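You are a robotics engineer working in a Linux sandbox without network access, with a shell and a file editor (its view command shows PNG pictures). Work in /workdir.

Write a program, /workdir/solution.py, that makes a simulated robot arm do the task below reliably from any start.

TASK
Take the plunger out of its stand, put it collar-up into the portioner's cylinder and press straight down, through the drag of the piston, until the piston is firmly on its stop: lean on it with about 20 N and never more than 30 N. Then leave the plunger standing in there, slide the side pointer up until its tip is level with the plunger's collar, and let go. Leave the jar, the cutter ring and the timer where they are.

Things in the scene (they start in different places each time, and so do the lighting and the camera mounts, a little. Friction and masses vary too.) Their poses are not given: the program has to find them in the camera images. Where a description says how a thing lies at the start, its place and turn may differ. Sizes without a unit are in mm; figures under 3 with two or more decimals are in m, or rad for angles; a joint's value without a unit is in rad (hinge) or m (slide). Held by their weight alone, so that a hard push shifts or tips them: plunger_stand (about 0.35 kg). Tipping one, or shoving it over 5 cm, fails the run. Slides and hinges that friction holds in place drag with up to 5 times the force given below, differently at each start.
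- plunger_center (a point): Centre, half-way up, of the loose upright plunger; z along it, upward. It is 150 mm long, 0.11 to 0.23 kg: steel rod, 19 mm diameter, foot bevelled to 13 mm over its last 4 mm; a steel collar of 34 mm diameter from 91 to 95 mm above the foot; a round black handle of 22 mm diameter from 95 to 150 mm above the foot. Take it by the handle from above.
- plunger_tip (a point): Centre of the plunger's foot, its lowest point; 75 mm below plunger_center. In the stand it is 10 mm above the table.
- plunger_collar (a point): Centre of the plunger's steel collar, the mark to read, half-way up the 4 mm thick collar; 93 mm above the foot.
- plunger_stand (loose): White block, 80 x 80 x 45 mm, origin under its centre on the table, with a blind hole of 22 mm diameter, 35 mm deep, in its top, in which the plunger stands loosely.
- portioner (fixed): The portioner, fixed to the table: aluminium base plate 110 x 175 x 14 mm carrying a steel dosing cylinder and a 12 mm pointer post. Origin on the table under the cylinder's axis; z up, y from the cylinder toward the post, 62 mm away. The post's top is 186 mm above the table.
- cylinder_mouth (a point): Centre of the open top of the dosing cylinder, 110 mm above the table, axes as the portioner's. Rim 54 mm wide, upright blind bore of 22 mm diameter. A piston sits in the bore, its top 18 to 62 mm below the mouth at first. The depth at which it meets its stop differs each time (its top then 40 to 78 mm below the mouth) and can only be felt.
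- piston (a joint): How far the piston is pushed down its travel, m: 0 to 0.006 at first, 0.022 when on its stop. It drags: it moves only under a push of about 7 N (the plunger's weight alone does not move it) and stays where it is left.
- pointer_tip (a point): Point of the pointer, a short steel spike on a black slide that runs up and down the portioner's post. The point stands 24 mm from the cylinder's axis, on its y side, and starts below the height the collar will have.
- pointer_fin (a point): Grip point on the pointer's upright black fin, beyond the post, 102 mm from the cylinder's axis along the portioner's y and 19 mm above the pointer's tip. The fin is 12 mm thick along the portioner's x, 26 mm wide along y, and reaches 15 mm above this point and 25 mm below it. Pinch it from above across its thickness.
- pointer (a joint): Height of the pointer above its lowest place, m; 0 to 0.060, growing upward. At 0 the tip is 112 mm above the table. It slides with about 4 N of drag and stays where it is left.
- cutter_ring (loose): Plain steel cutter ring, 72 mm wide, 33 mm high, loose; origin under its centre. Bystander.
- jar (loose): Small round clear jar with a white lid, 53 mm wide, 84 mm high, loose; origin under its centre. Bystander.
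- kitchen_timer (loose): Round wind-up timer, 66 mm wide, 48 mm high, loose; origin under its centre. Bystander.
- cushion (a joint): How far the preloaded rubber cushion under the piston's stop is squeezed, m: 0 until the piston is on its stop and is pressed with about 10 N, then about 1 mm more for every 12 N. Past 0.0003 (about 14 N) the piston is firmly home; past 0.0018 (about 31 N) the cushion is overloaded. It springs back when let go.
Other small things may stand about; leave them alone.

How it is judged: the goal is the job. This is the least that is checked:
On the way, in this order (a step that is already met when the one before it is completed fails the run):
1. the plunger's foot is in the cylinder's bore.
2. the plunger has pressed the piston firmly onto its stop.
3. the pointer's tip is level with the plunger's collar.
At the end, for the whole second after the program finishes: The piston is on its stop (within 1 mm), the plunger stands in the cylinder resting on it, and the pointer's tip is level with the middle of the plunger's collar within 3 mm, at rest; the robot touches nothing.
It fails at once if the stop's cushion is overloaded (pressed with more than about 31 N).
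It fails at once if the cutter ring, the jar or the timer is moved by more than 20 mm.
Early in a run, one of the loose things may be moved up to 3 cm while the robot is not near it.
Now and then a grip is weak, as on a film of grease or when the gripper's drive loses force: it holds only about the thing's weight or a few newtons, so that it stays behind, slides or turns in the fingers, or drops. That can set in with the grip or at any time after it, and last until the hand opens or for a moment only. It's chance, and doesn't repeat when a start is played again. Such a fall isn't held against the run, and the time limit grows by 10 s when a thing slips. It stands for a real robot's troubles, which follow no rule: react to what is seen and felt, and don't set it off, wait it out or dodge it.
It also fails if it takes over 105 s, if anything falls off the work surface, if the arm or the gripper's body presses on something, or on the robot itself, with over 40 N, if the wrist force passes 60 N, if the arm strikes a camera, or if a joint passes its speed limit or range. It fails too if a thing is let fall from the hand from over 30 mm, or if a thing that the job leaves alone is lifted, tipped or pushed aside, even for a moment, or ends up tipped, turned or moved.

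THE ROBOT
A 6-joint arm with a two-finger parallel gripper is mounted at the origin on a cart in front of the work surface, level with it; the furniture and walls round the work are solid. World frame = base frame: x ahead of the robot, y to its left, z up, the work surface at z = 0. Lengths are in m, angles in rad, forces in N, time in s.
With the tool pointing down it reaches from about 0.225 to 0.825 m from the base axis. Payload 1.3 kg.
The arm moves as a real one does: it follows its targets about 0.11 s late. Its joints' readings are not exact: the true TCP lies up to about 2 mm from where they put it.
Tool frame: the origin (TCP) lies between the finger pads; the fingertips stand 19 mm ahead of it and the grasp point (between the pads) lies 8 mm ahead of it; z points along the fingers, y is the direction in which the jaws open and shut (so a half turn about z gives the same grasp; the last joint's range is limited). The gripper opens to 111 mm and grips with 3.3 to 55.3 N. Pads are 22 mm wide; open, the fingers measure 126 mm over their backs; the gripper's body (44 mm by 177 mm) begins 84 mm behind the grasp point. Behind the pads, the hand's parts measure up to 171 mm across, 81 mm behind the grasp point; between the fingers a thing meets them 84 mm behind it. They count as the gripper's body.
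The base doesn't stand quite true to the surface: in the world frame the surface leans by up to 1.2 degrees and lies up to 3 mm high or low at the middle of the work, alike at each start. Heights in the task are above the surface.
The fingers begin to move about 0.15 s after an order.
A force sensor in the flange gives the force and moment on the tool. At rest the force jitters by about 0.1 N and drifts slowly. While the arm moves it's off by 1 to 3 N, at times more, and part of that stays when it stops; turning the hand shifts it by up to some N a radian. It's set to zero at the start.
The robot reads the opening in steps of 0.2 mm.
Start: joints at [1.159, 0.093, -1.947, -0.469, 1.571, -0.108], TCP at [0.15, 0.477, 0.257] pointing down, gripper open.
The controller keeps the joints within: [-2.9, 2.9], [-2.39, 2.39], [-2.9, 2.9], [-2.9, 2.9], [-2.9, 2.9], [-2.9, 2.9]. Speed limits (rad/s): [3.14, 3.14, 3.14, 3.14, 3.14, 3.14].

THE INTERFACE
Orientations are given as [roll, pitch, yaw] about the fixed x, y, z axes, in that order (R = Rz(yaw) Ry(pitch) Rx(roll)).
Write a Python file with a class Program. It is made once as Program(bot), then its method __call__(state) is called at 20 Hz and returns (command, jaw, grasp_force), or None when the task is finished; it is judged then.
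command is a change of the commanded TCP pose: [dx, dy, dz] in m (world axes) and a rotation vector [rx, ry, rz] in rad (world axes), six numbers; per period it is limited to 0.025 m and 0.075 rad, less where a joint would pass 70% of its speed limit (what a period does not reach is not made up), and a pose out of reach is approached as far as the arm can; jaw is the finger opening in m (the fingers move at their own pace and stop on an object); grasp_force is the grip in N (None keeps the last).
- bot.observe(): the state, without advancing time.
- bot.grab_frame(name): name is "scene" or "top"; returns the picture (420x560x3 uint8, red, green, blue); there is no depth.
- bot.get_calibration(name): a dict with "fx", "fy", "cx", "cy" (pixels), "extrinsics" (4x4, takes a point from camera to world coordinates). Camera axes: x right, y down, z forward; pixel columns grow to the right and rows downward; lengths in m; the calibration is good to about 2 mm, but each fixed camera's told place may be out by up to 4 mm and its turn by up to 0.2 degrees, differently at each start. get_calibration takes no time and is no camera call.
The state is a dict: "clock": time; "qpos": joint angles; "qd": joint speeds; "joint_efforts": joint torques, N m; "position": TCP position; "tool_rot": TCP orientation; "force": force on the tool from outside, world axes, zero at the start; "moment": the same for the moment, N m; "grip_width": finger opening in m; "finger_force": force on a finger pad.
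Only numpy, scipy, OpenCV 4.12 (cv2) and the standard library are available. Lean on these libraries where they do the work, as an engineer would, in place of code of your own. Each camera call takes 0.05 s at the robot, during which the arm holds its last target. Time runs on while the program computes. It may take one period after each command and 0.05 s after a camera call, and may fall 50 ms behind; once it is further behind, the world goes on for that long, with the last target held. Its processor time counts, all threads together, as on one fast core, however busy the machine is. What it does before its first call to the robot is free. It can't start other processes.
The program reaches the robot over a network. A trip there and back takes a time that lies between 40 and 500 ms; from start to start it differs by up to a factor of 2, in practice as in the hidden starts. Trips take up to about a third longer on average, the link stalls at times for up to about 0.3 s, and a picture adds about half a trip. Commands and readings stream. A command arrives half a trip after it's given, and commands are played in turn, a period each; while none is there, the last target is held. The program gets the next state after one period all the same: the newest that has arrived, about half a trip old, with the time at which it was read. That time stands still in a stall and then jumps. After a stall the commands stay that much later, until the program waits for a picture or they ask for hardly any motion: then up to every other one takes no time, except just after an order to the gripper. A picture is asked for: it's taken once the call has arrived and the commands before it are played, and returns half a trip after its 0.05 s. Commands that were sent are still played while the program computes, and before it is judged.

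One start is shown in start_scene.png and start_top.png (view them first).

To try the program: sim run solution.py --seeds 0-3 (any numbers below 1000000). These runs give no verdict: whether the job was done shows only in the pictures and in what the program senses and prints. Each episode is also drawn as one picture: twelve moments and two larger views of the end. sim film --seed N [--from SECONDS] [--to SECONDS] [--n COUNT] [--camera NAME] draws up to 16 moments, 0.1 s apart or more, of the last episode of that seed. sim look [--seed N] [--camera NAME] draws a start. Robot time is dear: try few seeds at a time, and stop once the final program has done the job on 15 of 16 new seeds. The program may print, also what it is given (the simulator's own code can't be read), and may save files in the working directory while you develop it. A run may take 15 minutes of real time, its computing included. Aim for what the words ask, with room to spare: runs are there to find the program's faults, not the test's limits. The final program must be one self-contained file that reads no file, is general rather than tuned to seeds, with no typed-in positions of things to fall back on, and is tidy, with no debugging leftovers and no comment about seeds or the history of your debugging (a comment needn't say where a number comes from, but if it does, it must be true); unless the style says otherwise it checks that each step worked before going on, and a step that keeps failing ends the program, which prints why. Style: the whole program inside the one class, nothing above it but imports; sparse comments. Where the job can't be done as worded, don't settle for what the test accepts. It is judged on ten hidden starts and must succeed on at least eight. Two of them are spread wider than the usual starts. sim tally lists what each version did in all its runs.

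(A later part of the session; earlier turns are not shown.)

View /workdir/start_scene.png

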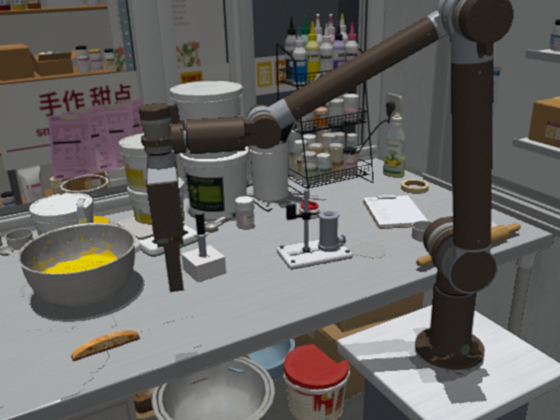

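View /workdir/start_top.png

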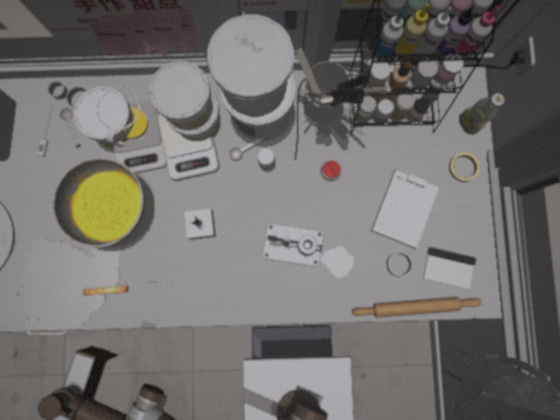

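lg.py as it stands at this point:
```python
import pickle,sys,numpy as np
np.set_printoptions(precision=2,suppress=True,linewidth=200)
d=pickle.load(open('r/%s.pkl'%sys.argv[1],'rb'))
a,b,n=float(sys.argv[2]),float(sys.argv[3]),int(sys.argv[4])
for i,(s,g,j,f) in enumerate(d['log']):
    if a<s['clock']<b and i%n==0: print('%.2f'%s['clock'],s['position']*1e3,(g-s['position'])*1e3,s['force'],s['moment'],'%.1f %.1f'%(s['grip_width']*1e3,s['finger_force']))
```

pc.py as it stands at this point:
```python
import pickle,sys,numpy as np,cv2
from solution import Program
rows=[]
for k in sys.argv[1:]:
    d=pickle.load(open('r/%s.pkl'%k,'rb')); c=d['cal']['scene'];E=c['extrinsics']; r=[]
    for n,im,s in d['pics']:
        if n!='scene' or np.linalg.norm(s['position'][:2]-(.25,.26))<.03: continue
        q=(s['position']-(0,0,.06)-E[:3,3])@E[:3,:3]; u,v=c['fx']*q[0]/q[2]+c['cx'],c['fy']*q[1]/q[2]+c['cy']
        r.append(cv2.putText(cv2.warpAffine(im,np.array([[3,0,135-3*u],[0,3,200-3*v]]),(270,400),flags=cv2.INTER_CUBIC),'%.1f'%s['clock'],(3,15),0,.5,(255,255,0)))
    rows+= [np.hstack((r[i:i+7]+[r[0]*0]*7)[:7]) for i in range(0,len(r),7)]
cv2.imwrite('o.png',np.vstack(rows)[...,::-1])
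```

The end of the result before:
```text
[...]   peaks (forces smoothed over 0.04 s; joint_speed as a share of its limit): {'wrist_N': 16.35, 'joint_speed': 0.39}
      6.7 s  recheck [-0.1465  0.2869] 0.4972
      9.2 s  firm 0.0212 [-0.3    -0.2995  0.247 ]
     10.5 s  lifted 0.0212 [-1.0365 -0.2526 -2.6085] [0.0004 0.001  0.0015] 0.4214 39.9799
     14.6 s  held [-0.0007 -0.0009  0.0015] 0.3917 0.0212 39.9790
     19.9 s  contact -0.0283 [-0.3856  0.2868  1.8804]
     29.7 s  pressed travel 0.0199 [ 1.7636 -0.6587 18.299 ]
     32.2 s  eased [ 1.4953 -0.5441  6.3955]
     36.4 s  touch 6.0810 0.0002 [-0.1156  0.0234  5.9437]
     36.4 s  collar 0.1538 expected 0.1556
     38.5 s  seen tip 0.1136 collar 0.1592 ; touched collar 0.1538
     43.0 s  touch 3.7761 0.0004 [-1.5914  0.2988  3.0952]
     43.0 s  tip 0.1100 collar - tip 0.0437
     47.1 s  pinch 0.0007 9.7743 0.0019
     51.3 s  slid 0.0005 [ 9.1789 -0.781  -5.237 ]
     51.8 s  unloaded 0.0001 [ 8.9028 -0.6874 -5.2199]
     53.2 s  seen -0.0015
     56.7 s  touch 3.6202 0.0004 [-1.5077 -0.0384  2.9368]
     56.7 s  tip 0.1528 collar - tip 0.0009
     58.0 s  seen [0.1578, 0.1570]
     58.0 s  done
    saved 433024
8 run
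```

```bash
cd /workdir; python3 lg.py 405693 41 43 1 | cut -c1-90; echo;  python3 lg.py 405693 65 67 1| cut -c1-90; python3 pc.py 418045 408232
```

View /workdir/o.png

```text
41.03 [557.56  52.73 167.78] [-0.07 -0.66 -1.88] [-4.55 -2.03 -0.08] [-0.01 -0.02  0.1 ] 0
41.10 [557.55  52.73 167.57] [-0.05 -0.7  -1.82] [-4.3  -1.73 -0.  ] [ 0.01 -0.01  0.08] 0
41.15 [557.56  52.73 167.44] [-0.06 -0.73 -1.84] [-4.41 -1.95  0.04] [ 0.01 -0.01  0.1 ] 0
41.20 [557.57  52.75 167.3 ] [-0.08 -0.78 -1.85] [-4.37 -1.92  0.41] [-0.02  0.06  0.1 ] 0
41.25 [557.58  52.73 167.28] [-0.08 -0.8  -1.98] [-4.89 -2.12  0.86] [-0.02  0.12  0.08] 0
41.29 [557.6   52.74 167.3 ] [-0.11 -0.85 -2.15] [-5.04 -1.94  1.37] [-0.01  0.19  0.1 ] 0
41.35 [557.61  52.75 167.26] [-0.12 -0.85  0.  ] [-5.71 -1.99  1.75] [-0.02  0.29  0.08] 0
41.39 [557.62  52.74 167.23] [-0.13 -0.84  0.02] [-6.12 -2.08  2.37] [-0.    0.41  0.08] 0
41.44 [557.65  52.78 167.22] [-0.16 -0.89  0.04] [-6.83 -1.93  3.22] [-0.01  0.51  0.1 ] 0
41.49 [557.66  52.76 167.2 ] [-0.17 -0.87  0.06] [-7.35 -2.09  3.7 ] [0.01 0.63 0.09] 0.4 
41.55 [557.68  52.81 167.15] [-0.18 -0.92  0.11] [-7.57 -1.8   4.36] [-0.02  0.71  0.08] 0
41.58 [557.66  52.85 167.04] [-0.17 -0.96  0.22] [-7.55 -2.35  4.34] [-0.04  0.67  0.09] 0
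41.65 [557.67  52.9  166.76] [-0.18 -1.01  0.5 ] [-7.23 -2.32  4.24] [-0.12  0.65  0.11] 0
41.69 [557.68  52.87 166.57] [-0.18 -0.98  0.69] [-6.79 -2.56  3.92] [-0.05  0.6   0.09] 0
41.73 [557.65  52.86 166.57] [-0.16 -0.97  0.69] [-6.74 -2.38  3.2 ] [-0.08  0.52  0.08] 0
41.77 [557.68  52.87 166.58] [-0.19 -0.98  0.68] [-7.08 -2.27  3.57] [-0.12  0.55  0.1 ] 0
41.84 [557.63  52.83 166.54] [-0.15 -0.9   1.56] [-6.1  -2.19  3.78] [-0.05  0.38  0.09] 0
41.90 [557.62  52.78 166.55] [-0.19 -0.74  3.64] [-5.14 -1.97  3.86] [-0.03  0.24  0.09] 0
41.95 [557.62  52.76 166.55] [-0.24 -0.58  6.36] [-5.   -1.73  3.84] [0.   0.16 0.1 ] 0.4 
42.00 [557.59  52.74 166.51] [-0.27 -0.43  9.13] [-4.67 -1.83  4.11] [0.03 0.09 0.09] 0.4 
42.05 [557.58  52.72 166.51] [-0.3  -0.3  11.22] [-4.47 -1.73  3.89] [-0.01  0.02  0.09] 0
42.08 [557.58  52.71 166.52] [-0.31 -0.25 12.05] [-4.22 -1.84  3.93] [ 0.01 -0.01  0.11] 0
42.12 [557.56  52.71 166.51] [-0.3  -0.25 12.06] [-3.96 -1.87  3.93] [ 0.   -0.06  0.09] 0
42.18 [557.56  52.69 166.51] [-0.3  -0.23 12.06] [-3.76 -1.7   4.22] [ 0.   -0.15  0.09] 0
42.23 [557.55  52.69 166.52] [-0.28 -0.22 12.05] [-2.76 -1.81  4.1 ] [ 0.02 -0.29  0.09] 0
42.30 [557.11  52.64 166.56] [ 0.16 -0.17 12.01] [-1.46 -1.82  2.62] [ 0.   -0.46  0.1 ] 0
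42.33 [555.94  52.58 166.57] [ 1.32 -0.12 12.  ] [-3.54 -1.96  0.62] [ 0.01 -0.21  0.09] 0
42.38 [554.31  52.48 166.62] [ 2.96 -0.02 11.95] [-4.04 -1.72 -0.88] [-0.02 -0.    0.09] 0
42.45 [553.95  52.36 169.79] [3.32 0.1  8.78] [-3.89 -1.82 -1.  ] [-0.01 -0.02  0.09] 0.4 
42.48 [554.82  52.25 172.26] [2.44 0.21 6.31] [-4.19 -2.6  -0.54] [-0.02 -0.04  0.09] 0.4 
42.54 [556.02  52.18 175.4 ] [1.25 0.28 3.17] [-4.13 -1.48 -0.02] [-0.01 -0.04  0.11] 0.4 
42.58 [556.23  52.11 176.3 ] [1.04 0.35 2.27] [-4.96 -1.44 -0.06] [-0.   -0.02  0.09] 0.4 
42.65 [556.22  52.02 176.78] [1.04 0.44 1.79] [-4.49 -1.44 -0.09] [-0.01 -0.01  0.09] 4.8 
42.69 [556.26  52.04 176.95] [1.01 0.43 1.62] [-4.31 -1.75 -0.43] [-0.02 -0.01  0.1 ] 10.3
42.73 [556.26  52.01 177.02] [1.01 0.45 1.55] [-4.47 -2.02 -0.36] [-0.02 -0.01  0.09] 16.4
42.78 [556.23  51.95 177.03] [1.03 0.51 1.54] [-4.6  -1.67 -0.93] [-0.01 -0.03  0.07] 24.2
42.85 [556.21  51.96 177.04] [1.06 0.5  1.53] [-3.77 -0.72 -0.2 ] [ 0.01 -0.03  0.11] 31.5
42.90 [556.23  51.9  177.08] [1.04 0.57 1.49] [-4.45 -1.61 -1.12] [-0.01 -0.02  0.1 ] 33.1
42.95 [556.22  51.88 177.08] [1.05 0.58 1.48] [-4.71 -0.66 -0.05] [-0.   -0.02  0.1 ] 33.7
42.98 [556.23  51.88 177.11] [1.04 0.59 1.46] [-4.82 -0.98  0.38] [-0.   -0.02  0.11] 33.9

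65.01 [551.16  51.75 179.92] [-0.06  0.18 -1.87] [-5.86 -0.14  0.14] [-0.   -0.02  0.1 ] 0
65.05 [551.15  51.74 179.76] [-0.06  0.19 -1.86] [-5.54 -0.19  0.  ] [-0.   -0.03  0.09] 0
65.10 [551.15  51.74 179.59] [-0.05  0.19 -1.84] [-5.56  0.01 -0.09] [-0.01 -0.03  0.09] 0
65.16 [551.16  51.74 179.43] [-0.05  0.2  -1.83] [-5.66 -0.08  0.17] [-0.01 -0.03  0.08] 0
65.17 [551.16  51.74 179.39] [-0.06  0.2  -1.94] [-5.43 -0.18 -0.01] [-0.   -0.02  0.08] 0
65.24 [551.19  51.75 179.22] [-0.08  0.2  -1.92] [-5.96 -0.11  0.63] [0.   0.04 0.09] 0.4 
65.31 [551.23  51.76 179.2 ] [-0.12  0.19 -2.05] [-6.46 -0.09  1.02] [-0.01  0.14  0.1 ] 0
65.35 [551.23  51.76 179.16] [-0.12  0.2   0.  ] [-6.96 -0.12  1.39] [-0.    0.24  0.11] 0
65.41 [551.27  51.79 179.17] [-0.16  0.16 -0.  ] [-7.35 -0.19  2.15] [-0.01  0.36  0.1 ] 0
65.46 [551.32  51.78 179.15] [-0.21  0.18  0.01] [-7.6  -0.    2.75] [-0.01  0.43  0.11] 0
65.51 [551.31  51.78 179.13] [-0.21  0.18  0.04] [-8.45 -0.2   3.43] [-0.01  0.55  0.1 ] 0
65.56 [551.33  51.82 179.11] [-0.23  0.14  0.06] [-9.1   0.03  4.3 ] [-0.01  0.69  0.11] 0
65.60 [551.37  51.84 179.07] [-0.26  0.12  0.1 ] [-9.12 -0.17  4.36] [-0.01  0.71  0.1 ] 0
65.66 [551.34  51.86 178.76] [-0.23  0.09  0.41] [-8.66  0.1   4.13] [-0.02  0.63  0.1 ] 0
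65.70 [551.35  51.91 178.65] [-0.24  0.05  0.52] [-8.56  0.1   3.98] [-0.02  0.56  0.1 ] 0
65.75 [551.32  51.97 178.66] [-0.22 -0.01  0.51] [-7.99 -0.12  3.36] [-0.07  0.46  0.1 ] 0
65.81 [551.32  51.95 178.66] [-0.22  0.    1.64] [-8.07 -0.64  3.19] [-0.14  0.47  0.1 ] 0
65.86 [551.3   51.91 178.65] [-0.22  0.03  4.76] [-7.69 -0.47  3.08] [-0.09  0.36  0.1 ] 0
65.91 [551.29  51.86 178.63] [-0.23  0.07  9.36] [-7.13 -0.05  3.58] [-0.03  0.27  0.09] 0
65.96 [551.27  51.82 178.62] [-0.23  0.09 14.92] [-6.82 -0.07  3.75] [-0.03  0.18  0.11] 0
66.01 [551.26  51.83 178.62] [-0.25  0.06 20.96] [-6.25 -0.31  3.65] [-0.07  0.1   0.1 ] 0
66.03 [551.26  51.82 178.63] [-0.27  0.05 26.99] [-5.98 -0.29  3.52] [-0.06  0.04  0.09] 0
66.03 [551.26  51.82 178.63] [-0.3   0.04 32.55] [-5.98 -0.29  3.52] [-0.06  0.04  0.09] 0
66.16 [551.23  51.78 178.62] [-0.29  0.07 37.14] [-4.86 -0.13  3.73] [-0.04 -0.17  0.09] 0
66.21 [551.18  51.76 178.63] [-0.25  0.08 40.23] [-3.47 -0.05  3.5 ] [-0.03 -0.51  0.08] 0
66.26 [550.39  51.79 178.66] [ 0.53  0.05 41.34] [-3.9   0.09  2.03] [-0.01 -0.37  0.1 ] 0
66.29 [548.84  51.73 178.74] [ 2.08  0.1  41.26] [-5.65 -0.44 -0.06] [-0.02 -0.03  0.08] 0
66.35 [547.34  51.58 179.92] [ 3.58  0.25 40.08] [-6.35 -0.09 -1.11] [-0.03 -0.04  0.1 ] 0
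66.40 [547.35  51.68 184.07] [ 3.58  0.16 35.93] [-7.   -0.   -1.77] [-0.01 -0.02  0.09] 0
66.46 [548.65  51.72 192.22] [ 2.27  0.11 27.78] [-6.22 -0.54 -0.34] [ 0.   -0.02  0.1 ] 0
66.48 [549.17  51.73 195.93] [ 1.75  0.11 24.07] [-5.7   0.48  0.25] [-0.02 -0.04  0.1 ] 0
66.56 [549.67  51.67 205.25] [ 1.25  0.16 14.75] [-5.6  -0.3  -0.13] [ 0.01 -0.02  0.09] 0
66.60 [549.72  51.73 209.45] [ 1.2   0.1  10.55] [-5.69  0.74 -0.14] [-0.02 -0.03  0.09] 0
66.66 [550.08  51.69 214.47] [0.84 0.14 5.53] [-5.37  0.51 -0.56] [-0.01 -0.03  0.1 ] 0.4 
66.67 [550.23  51.69 215.59] [0.69 0.14 4.41] [-5.51  0.67 -0.44] [-0.03 -0.03  0.09] 0.4 
66.72 [550.53  51.73 217.92] [0.39 0.1  2.08] [-5.39  0.43  0.  ] [-0.02 -0.03  0.1 ] 0.4 
66.81 [550.31  51.68 218.65] [0.62 0.16 1.35] [-5.73 -0.01 -0.54] [-0.01 -0.02  0.09] 0.4 
66.86 [550.23  51.7  218.77] [0.69 0.13 1.23] [-5.76 -0.11 -0.44] [-0.02 -0.02  0.08] 0.4 
66.91 [550.35  51.7  219.04] [0.57 0.14 0.96] [-5.84 -0.33 -0.52] [-0.02 -0.02  0.08] 0.4 
66.94 [550.45  51.65 219.23] [0.47 0.19 0.77] [-5.82 -0.08 -0.6 ] [-0.03 -0.04  0.09] 0.4
```

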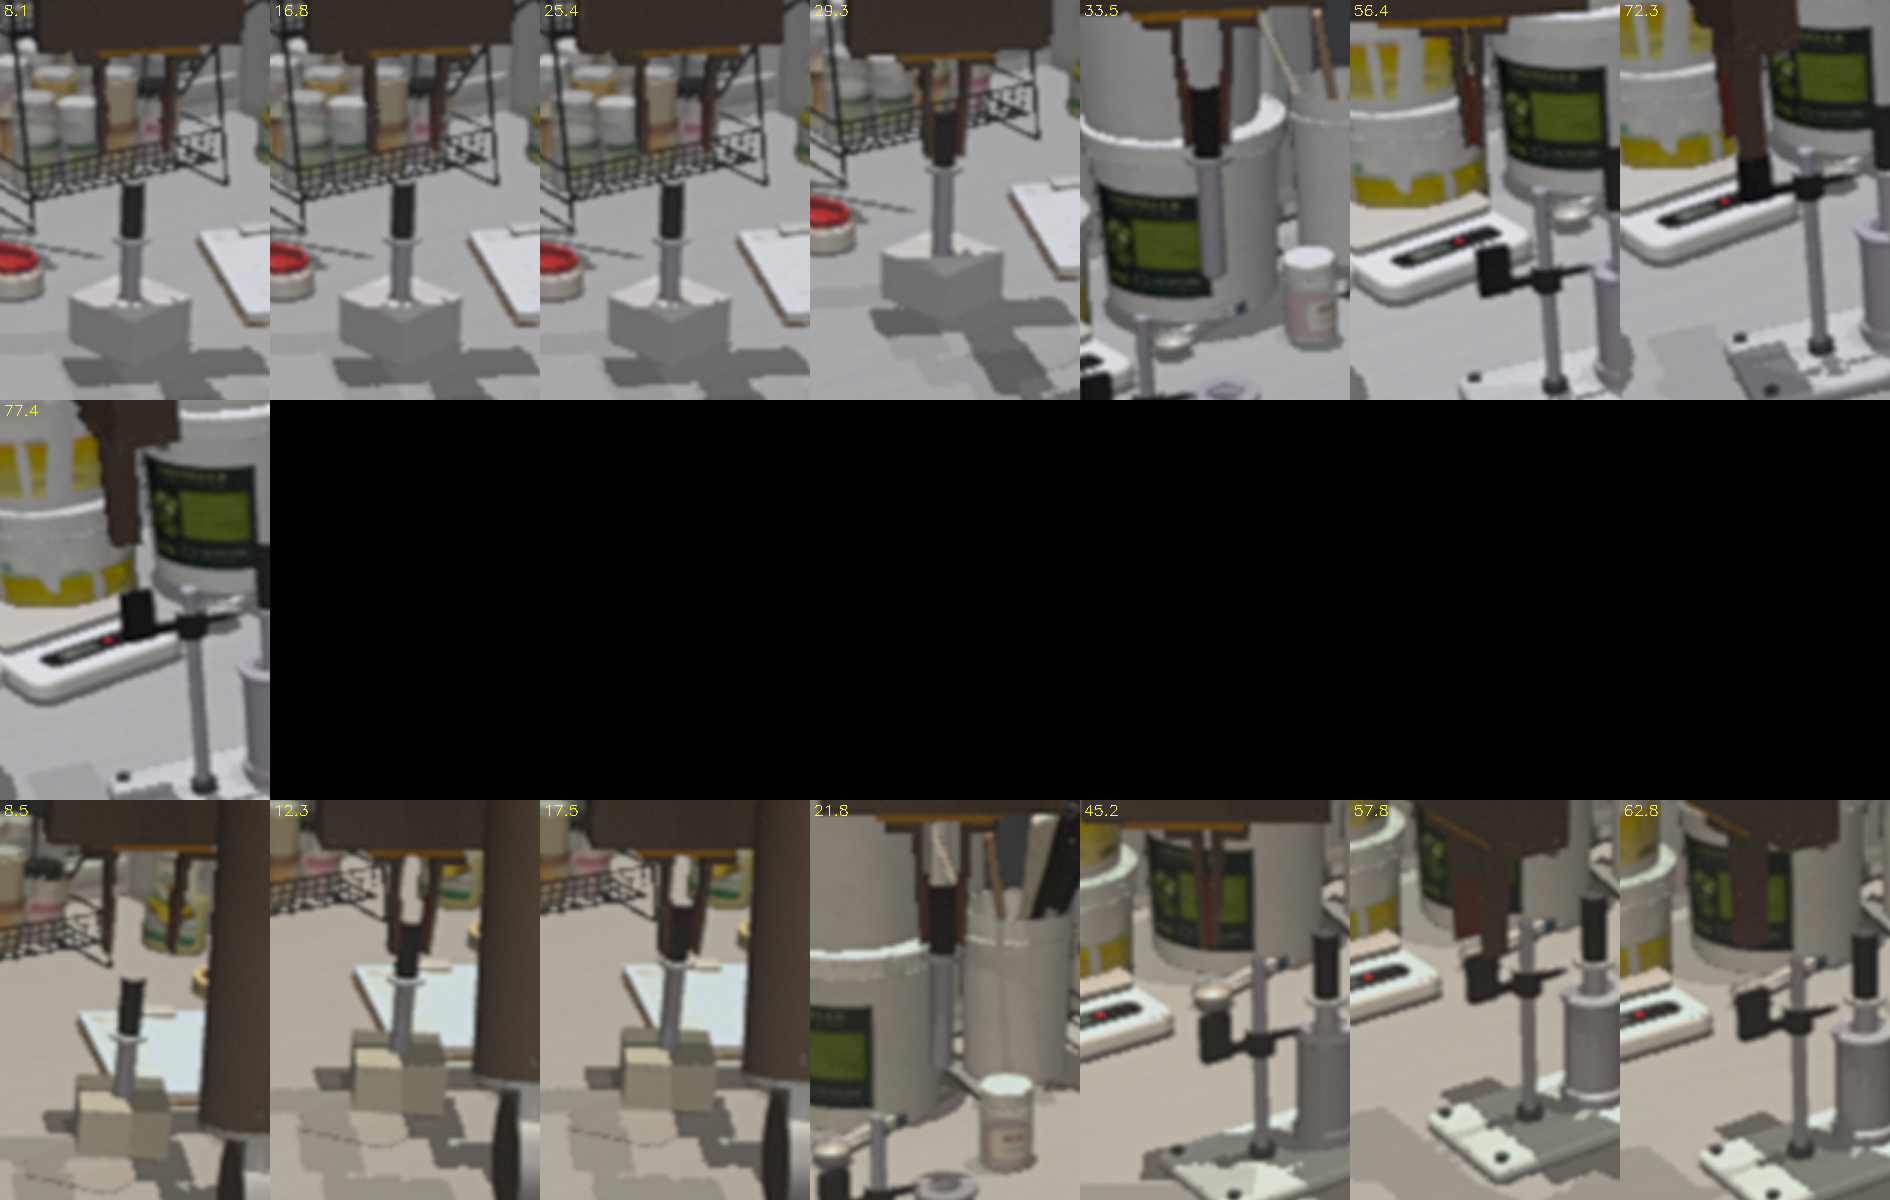

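```bash
cd /workdir; python3 lg.py 405693 44.4 50 3 | cut -c1-120; echo;  python3 lg.py 435429 44.5 50.3 3| cut -c1-120
```

```text
44.50 [557.59  52.01 141.44] [-0.33  0.46 -0.87] [-5.71 -0.04  0.04] [-0.01 -0.04  0.1 ] 33.9 0.0
44.64 [557.45  52.45 141.22] [-0.19  0.02 -0.65] [-5.51  0.13 -0.19] [-0.02 -0.03  0.09] 33.9 0.0
44.80 [557.4   52.6  141.14] [-0.14 -0.13 -0.57] [-5.61  0.12 -0.13] [ 0.   -0.03  0.09] 33.9 0.0
44.95 [557.37  52.63 141.1 ] [-0.1  -0.16 -0.53] [-5.47 -0.04 -0.01] [-0.01 -0.02  0.11] 33.9 0.0
45.10 [557.36  52.63 141.08] [-0.09 -0.16 -0.51] [-5.46 -0.03 -0.05] [-0.   -0.02  0.09] 33.7 0.0
45.25 [554.37  52.19 138.81] [2.89 0.27 1.76] [-15.89  -0.81   4.57] [-0.09  1.93  0.02] 18.4 4.9
45.39 [553.17  51.96 137.92] [4.1  0.5  2.65] [-16.09  -0.4    2.59] [-0.09  1.97  0.01] 16.0 5.1
45.54 [553.24  52.   137.89] [4.02 0.46 2.68] [-15.45  -0.79   3.12] [-0.19  1.91  0.02] 16.2 5.0
45.70 [553.28  51.99 137.91] [ 0.1  -0.16  2.66] [-15.45  -0.75   3.17] [-0.15  1.88  0.02] 16.2 5.0
45.85 [553.31  52.03 137.91] [-2.03 -0.55  2.66] [-15.55  -0.74   3.05] [-0.19  1.88  0.02] 16.2 5.0
45.97 [553.3   52.01 137.89] [-2.02 -0.53  2.68] [-15.18  -0.99   3.4 ] [-0.18  1.86  0.01] 16.2 5.0
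46.13 [551.17  51.69 136.96] [ 0.1  -0.21  3.61] [-13.28  -1.02   6.05] [-0.25  1.39  0.02] 12.1 5.0
46.28 [551.02  51.65 137.03] [ 0.25 -0.17  3.54] [-7.95 -0.    3.2 ] [-0.16  0.48  0.03] 11.9 5.0
46.45 [550.93  51.59 137.18] [ 0.18 -0.13  3.39] [-3.49  0.24 -2.41] [-0.1  -0.39  0.09] 11.9 5.0
46.57 [550.86  51.54 137.33] [ 0.1  -0.1   3.24] [-0.42  0.46 -5.65] [-0.05 -0.91  0.11] 11.9 5.0
46.75 [550.87  51.52 139.12] [ 0.09 -0.09  2.68] [-1.09  0.25 -5.95] [-0.04 -0.76  0.08] 12.1 5.0
46.90 [550.8   51.52 140.07] [ 0.16 -0.09  3.44] [-0.4   0.53 -6.05] [-0.06 -0.62  0.11] 11.9 45.1
47.04 [550.79  51.53 140.38] [ 0.17 -0.09  4.77] [-0.08  0.44 -6.03] [-0.06 -0.62  0.09] 11.9 45.1
47.18 [550.78  51.52 141.43] [ 0.18 -0.09  5.24] [ 0.08  0.43 -5.78] [-0.05 -0.47  0.09] 11.9 45.1
47.35 [550.73  51.54 143.23] [ 0.23 -0.11  4.72] [ 2.07  0.71 -5.85] [-0.03 -0.88  0.08] 11.9 45.1
47.48 [550.67  51.49 144.62] [ 0.29 -0.05  4.38] [ 4.72  0.57 -5.79] [-0.03 -1.26  0.09] 11.9 45.2
47.63 [550.66  51.48 146.12] [ 0.3  -0.05  3.74] [ 4.88  1.01 -5.75] [-0.03 -1.39  0.11] 11.9 45.2
47.80 [550.68  51.5  147.56] [ 0.28 -0.07  2.91] [ 5.17  0.95 -5.98] [-0.03 -1.41  0.09] 11.9 45.2
47.95 [550.66  51.49 148.57] [ 0.3  -0.06  2.34] [ 5.36  0.75 -5.88] [-0.04 -1.41  0.1 ] 11.9 45.2
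48.07 [550.68  51.49 149.25] [ 0.28 -0.06  1.99] [ 5.25  1.2  -5.88] [-0.06 -1.41  0.09] 11.9 45.2
48.25 [550.67  51.48 150.  ] [ 0.29 -0.05  1.46] [ 5.33  0.86 -5.85] [-0.05 -1.43  0.11] 11.9 45.2
48.40 [550.69  51.48 150.45] [ 0.27 -0.05  1.24] [ 5.27  0.79 -5.79] [-0.05 -1.42  0.09] 11.9 45.2
48.53 [550.68  51.49 150.73] [ 0.08 -0.03  0.22] [ 5.33  0.94 -5.78] [-0.04 -1.44  0.11] 11.9 45.2
48.70 [550.66  51.48 150.98] [ 0.03 -0.02 -0.31] [ 5.22  0.96 -6.04] [-0.04 -1.43  0.1 ] 11.9 45.2
48.84 [550.7   51.48 151.21] [-0.01 -0.02 -0.54] [ 4.87  0.61 -6.  ] [-0.05 -1.42  0.1 ] 11.9 45.2
48.98 [550.68  51.5  151.2 ] [ 0.01 -0.04 -0.54] [ 5.    0.91 -5.8 ] [-0.06 -1.4   0.09] 11.9 45.2
49.13 [549.86  51.38 151.09] [ 0.83  0.08 -0.42] [-4.57  0.12 -0.3 ] [-0.02 -0.1   0.1 ] 14.5 0.2
49.29 [549.76  52.13 151.46] [ 0.93 -0.67 -0.8 ] [-5.49  0.31 -0.74] [-0.02 -0.02  0.11] 28.9 0.0
49.44 [549.46  52.16 151.23] [ 1.23 -0.7  -0.57] [-5.96  0.33 -0.85] [-0.02 -0.02  0.07] 29.9 0.0
49.57 [549.45  52.14 151.29] [ 1.29 -0.66  8.75] [-5.88  0.13 -0.13] [-0.   -0.04  0.09] 29.9 0.0
49.74 [550.44  52.13 152.24] [ 0.38 -0.61 25.23] [-5.85  0.37 -0.29] [-0.02 -0.02  0.1 ] 30.1 0.0
49.88 [550.6   52.12 152.47] [ 0.25 -0.58 34.38] [-5.95  0.14 -0.23] [-0.02 -0.02  0.09] 30.1 0.0

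44.59 [440.35 -50.57 143.08] [-0.62 -0.13 -1.52] [-4.07 -2.63  0.2 ] [-0.07  0.09 -0.08] 33.9 0.0
44.73 [439.99 -50.52 142.51] [-0.26 -0.18 -0.95] [-4.28 -2.52 -0.14] [-0.08  0.11 -0.06] 33.9 0.0
44.88 [439.86 -50.5  142.27] [-0.13 -0.2  -0.71] [-4.24 -2.67  0.05] [-0.06  0.12 -0.07] 33.9 0.0
45.04 [439.77 -50.49 142.18] [-0.04 -0.21 -0.62] [-4.34 -2.55 -0.03] [-0.08  0.1  -0.07] 33.9 0.0
45.19 [439.76 -50.5  142.16] [-0.03 -0.2  -0.6 ] [-4.26 -2.79  0.2 ] [-0.07  0.11 -0.06] 33.7 0.0
45.34 [439.39 -50.45 141.96] [ 0.34 -0.25 -0.4 ] [-10.53  -0.42   6.91] [ 0.33  1.8  -0.11] 15.6 5.0
45.49 [437.56 -50.12 140.62] [ 2.17 -0.58  0.94] [-8.63 -1.45  1.31] [ 0.16  0.99 -0.12] 12.1 5.0
45.62 [437.61 -50.11 140.56] [-0.11 -0.22  1.  ] [-9.85 -1.33  3.49] [ 0.21  1.31 -0.12] 12.1 5.0
45.77 [437.59 -50.13 140.57] [-0.1  -0.2   0.99] [-9.39 -1.1   2.69] [ 0.21  1.22 -0.13] 12.1 5.0
45.92 [437.55 -50.12 140.57] [-0.06 -0.2   3.94] [-7.55 -1.54  3.34] [ 0.13  0.91 -0.11] 12.1 5.0
46.08 [437.46 -50.1  140.54] [ 0.03 -0.23  6.93] [-6.27 -1.99  4.24] [ 0.13  0.94 -0.16] 11.9 45.0
46.25 [437.29 -50.09 140.75] [ 0.2  -0.23  9.67] [ 0.39 -3.67 -5.13] [-0.19 -0.38 -0.14] 11.9 45.0
46.40 [437.16 -50.12 143.15] [ 0.33 -0.21  9.99] [ 6.23 -3.81 -6.51] [-0.38 -1.41 -0.07] 11.9 45.1
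46.54 [437.18 -50.11 145.94] [ 0.32 -0.22  9.48] [ 6.65 -3.78 -7.33] [-0.4  -1.43 -0.05] 11.9 45.1
46.69 [437.21 -50.12 148.81] [ 0.28 -0.21  8.46] [ 6.36 -4.2  -7.01] [-0.4  -1.45 -0.07] 11.9 45.1
46.83 [437.2  -50.11 151.22] [ 0.3  -0.21  7.54] [ 6.42 -3.91 -6.96] [-0.41 -1.46 -0.07] 11.9 45.1
46.99 [437.22 -50.14 153.48] [ 0.27 -0.19  6.39] [ 6.   -4.19 -7.01] [-0.41 -1.47 -0.06] 11.9 45.1
47.13 [437.23 -50.14 155.1 ] [ 0.26 -0.18  5.62] [ 6.29 -3.83 -7.08] [-0.4  -1.49 -0.06] 11.9 45.1
47.27 [437.23 -50.13 156.31] [ 0.27 -0.2   5.06] [ 6.55 -4.02 -6.78] [-0.41 -1.5  -0.06] 11.9 45.1
47.44 [437.24 -50.14 157.53] [ 0.26 -0.18  4.29] [ 6.64 -3.97 -6.97] [-0.4  -1.49 -0.06] 11.9 45.1
47.58 [437.25 -50.13 158.23] [ 0.24 -0.2   3.92] [ 7.05 -3.98 -6.99] [-0.42 -1.5  -0.05] 11.9 45.1
47.73 [437.25 -50.14 158.86] [ 0.24 -0.19  3.54] [ 7.02 -4.06 -6.94] [-0.43 -1.5  -0.07] 11.9 45.1
47.86 [437.26 -50.14 159.21] [ 0.24 -0.19  3.4 ] [ 6.83 -4.03 -6.7 ] [-0.42 -1.51 -0.07] 11.9 45.1
48.03 [437.25 -50.14 159.57] [ 0.24 -0.19  3.27] [ 6.73 -3.95 -6.77] [-0.41 -1.49 -0.07] 11.9 45.1
48.19 [437.24 -50.14 159.81] [ 0.16 -0.12  1.99] [ 6.58 -3.71 -6.99] [-0.42 -1.51 -0.05] 11.9 45.1
48.34 [437.26 -50.14 160.03] [-0.01 -0.   -0.3 ] [ 6.65 -3.84 -7.13] [-0.41 -1.51 -0.07] 11.9 45.1
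48.49 [437.25 -50.15 160.17] [-0.01  0.01 -0.85] [ 6.49 -3.79 -6.74] [-0.41 -1.47 -0.08] 11.9 45.1
48.62 [437.28 -50.14 160.17] [-0.04 -0.01 -1.26] [ 5.38 -3.58 -6.82] [-0.35 -1.24 -0.06] 11.9 45.1
48.79 [437.32 -50.17 160.15] [-0.07  0.02 -1.63] [ 2.68 -3.12 -6.49] [-0.22 -0.63 -0.08] 11.9 45.1
48.94 [437.33 -50.14 160.15] [-0.08 -0.   -2.  ] [ 2.51 -3.17 -6.47] [-0.2  -0.53 -0.07] 11.9 45.1
49.09 [437.34 -50.15 160.14] [-0.09  0.   -2.12] [ 2.2  -3.03 -5.84] [-0.17 -0.44 -0.08] 11.9 45.1
49.23 [437.34 -50.15 160.14] [-0.09  0.   -2.12] [ 1.98 -2.85 -5.46] [-0.18 -0.36 -0.08] 11.9 45.2
49.39 [437.34 -50.14 160.14] [-0.09 -0.   -2.12] [ 1.83 -2.84 -5.49] [-0.15 -0.31 -0.09] 11.9 45.2
49.55 [437.56 -51.1  160.83] [-0.31  0.96 -2.81] [-4.39 -2.76 -0.33] [-0.06  0.09 -0.07] 22.8 0.0
49.69 [437.3  -50.53 160.12] [-0.05  0.38 -2.1 ] [-4.3  -2.34 -0.3 ] [-0.07  0.13 -0.06] 29.7 0.0
49.84 [437.25 -50.29 159.27] [0.01 0.15 0.02] [-3.94 -2.74 -0.15] [-0.07  0.1  -0.06] 29.9 0.0
49.98 [437.24 -50.28 158.85] [ 0.16  0.14 14.56] [-3.93 -2.87  0.09] [-0.07  0.13 -0.06] 30.1 0.0
50.14 [437.24 -50.3  158.69] [ 0.32  0.16 31.59] [-4.2  -3.07  0.12] [-0.08  0.11 -0.08] 30.1 0.0
50.28 [433.54 -49.56 157.77] [ 4.06 -0.57 37.17] [-4.56 -1.82 -0.58] [-0.07  0.15 -0.08] 30.1 0.0
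```

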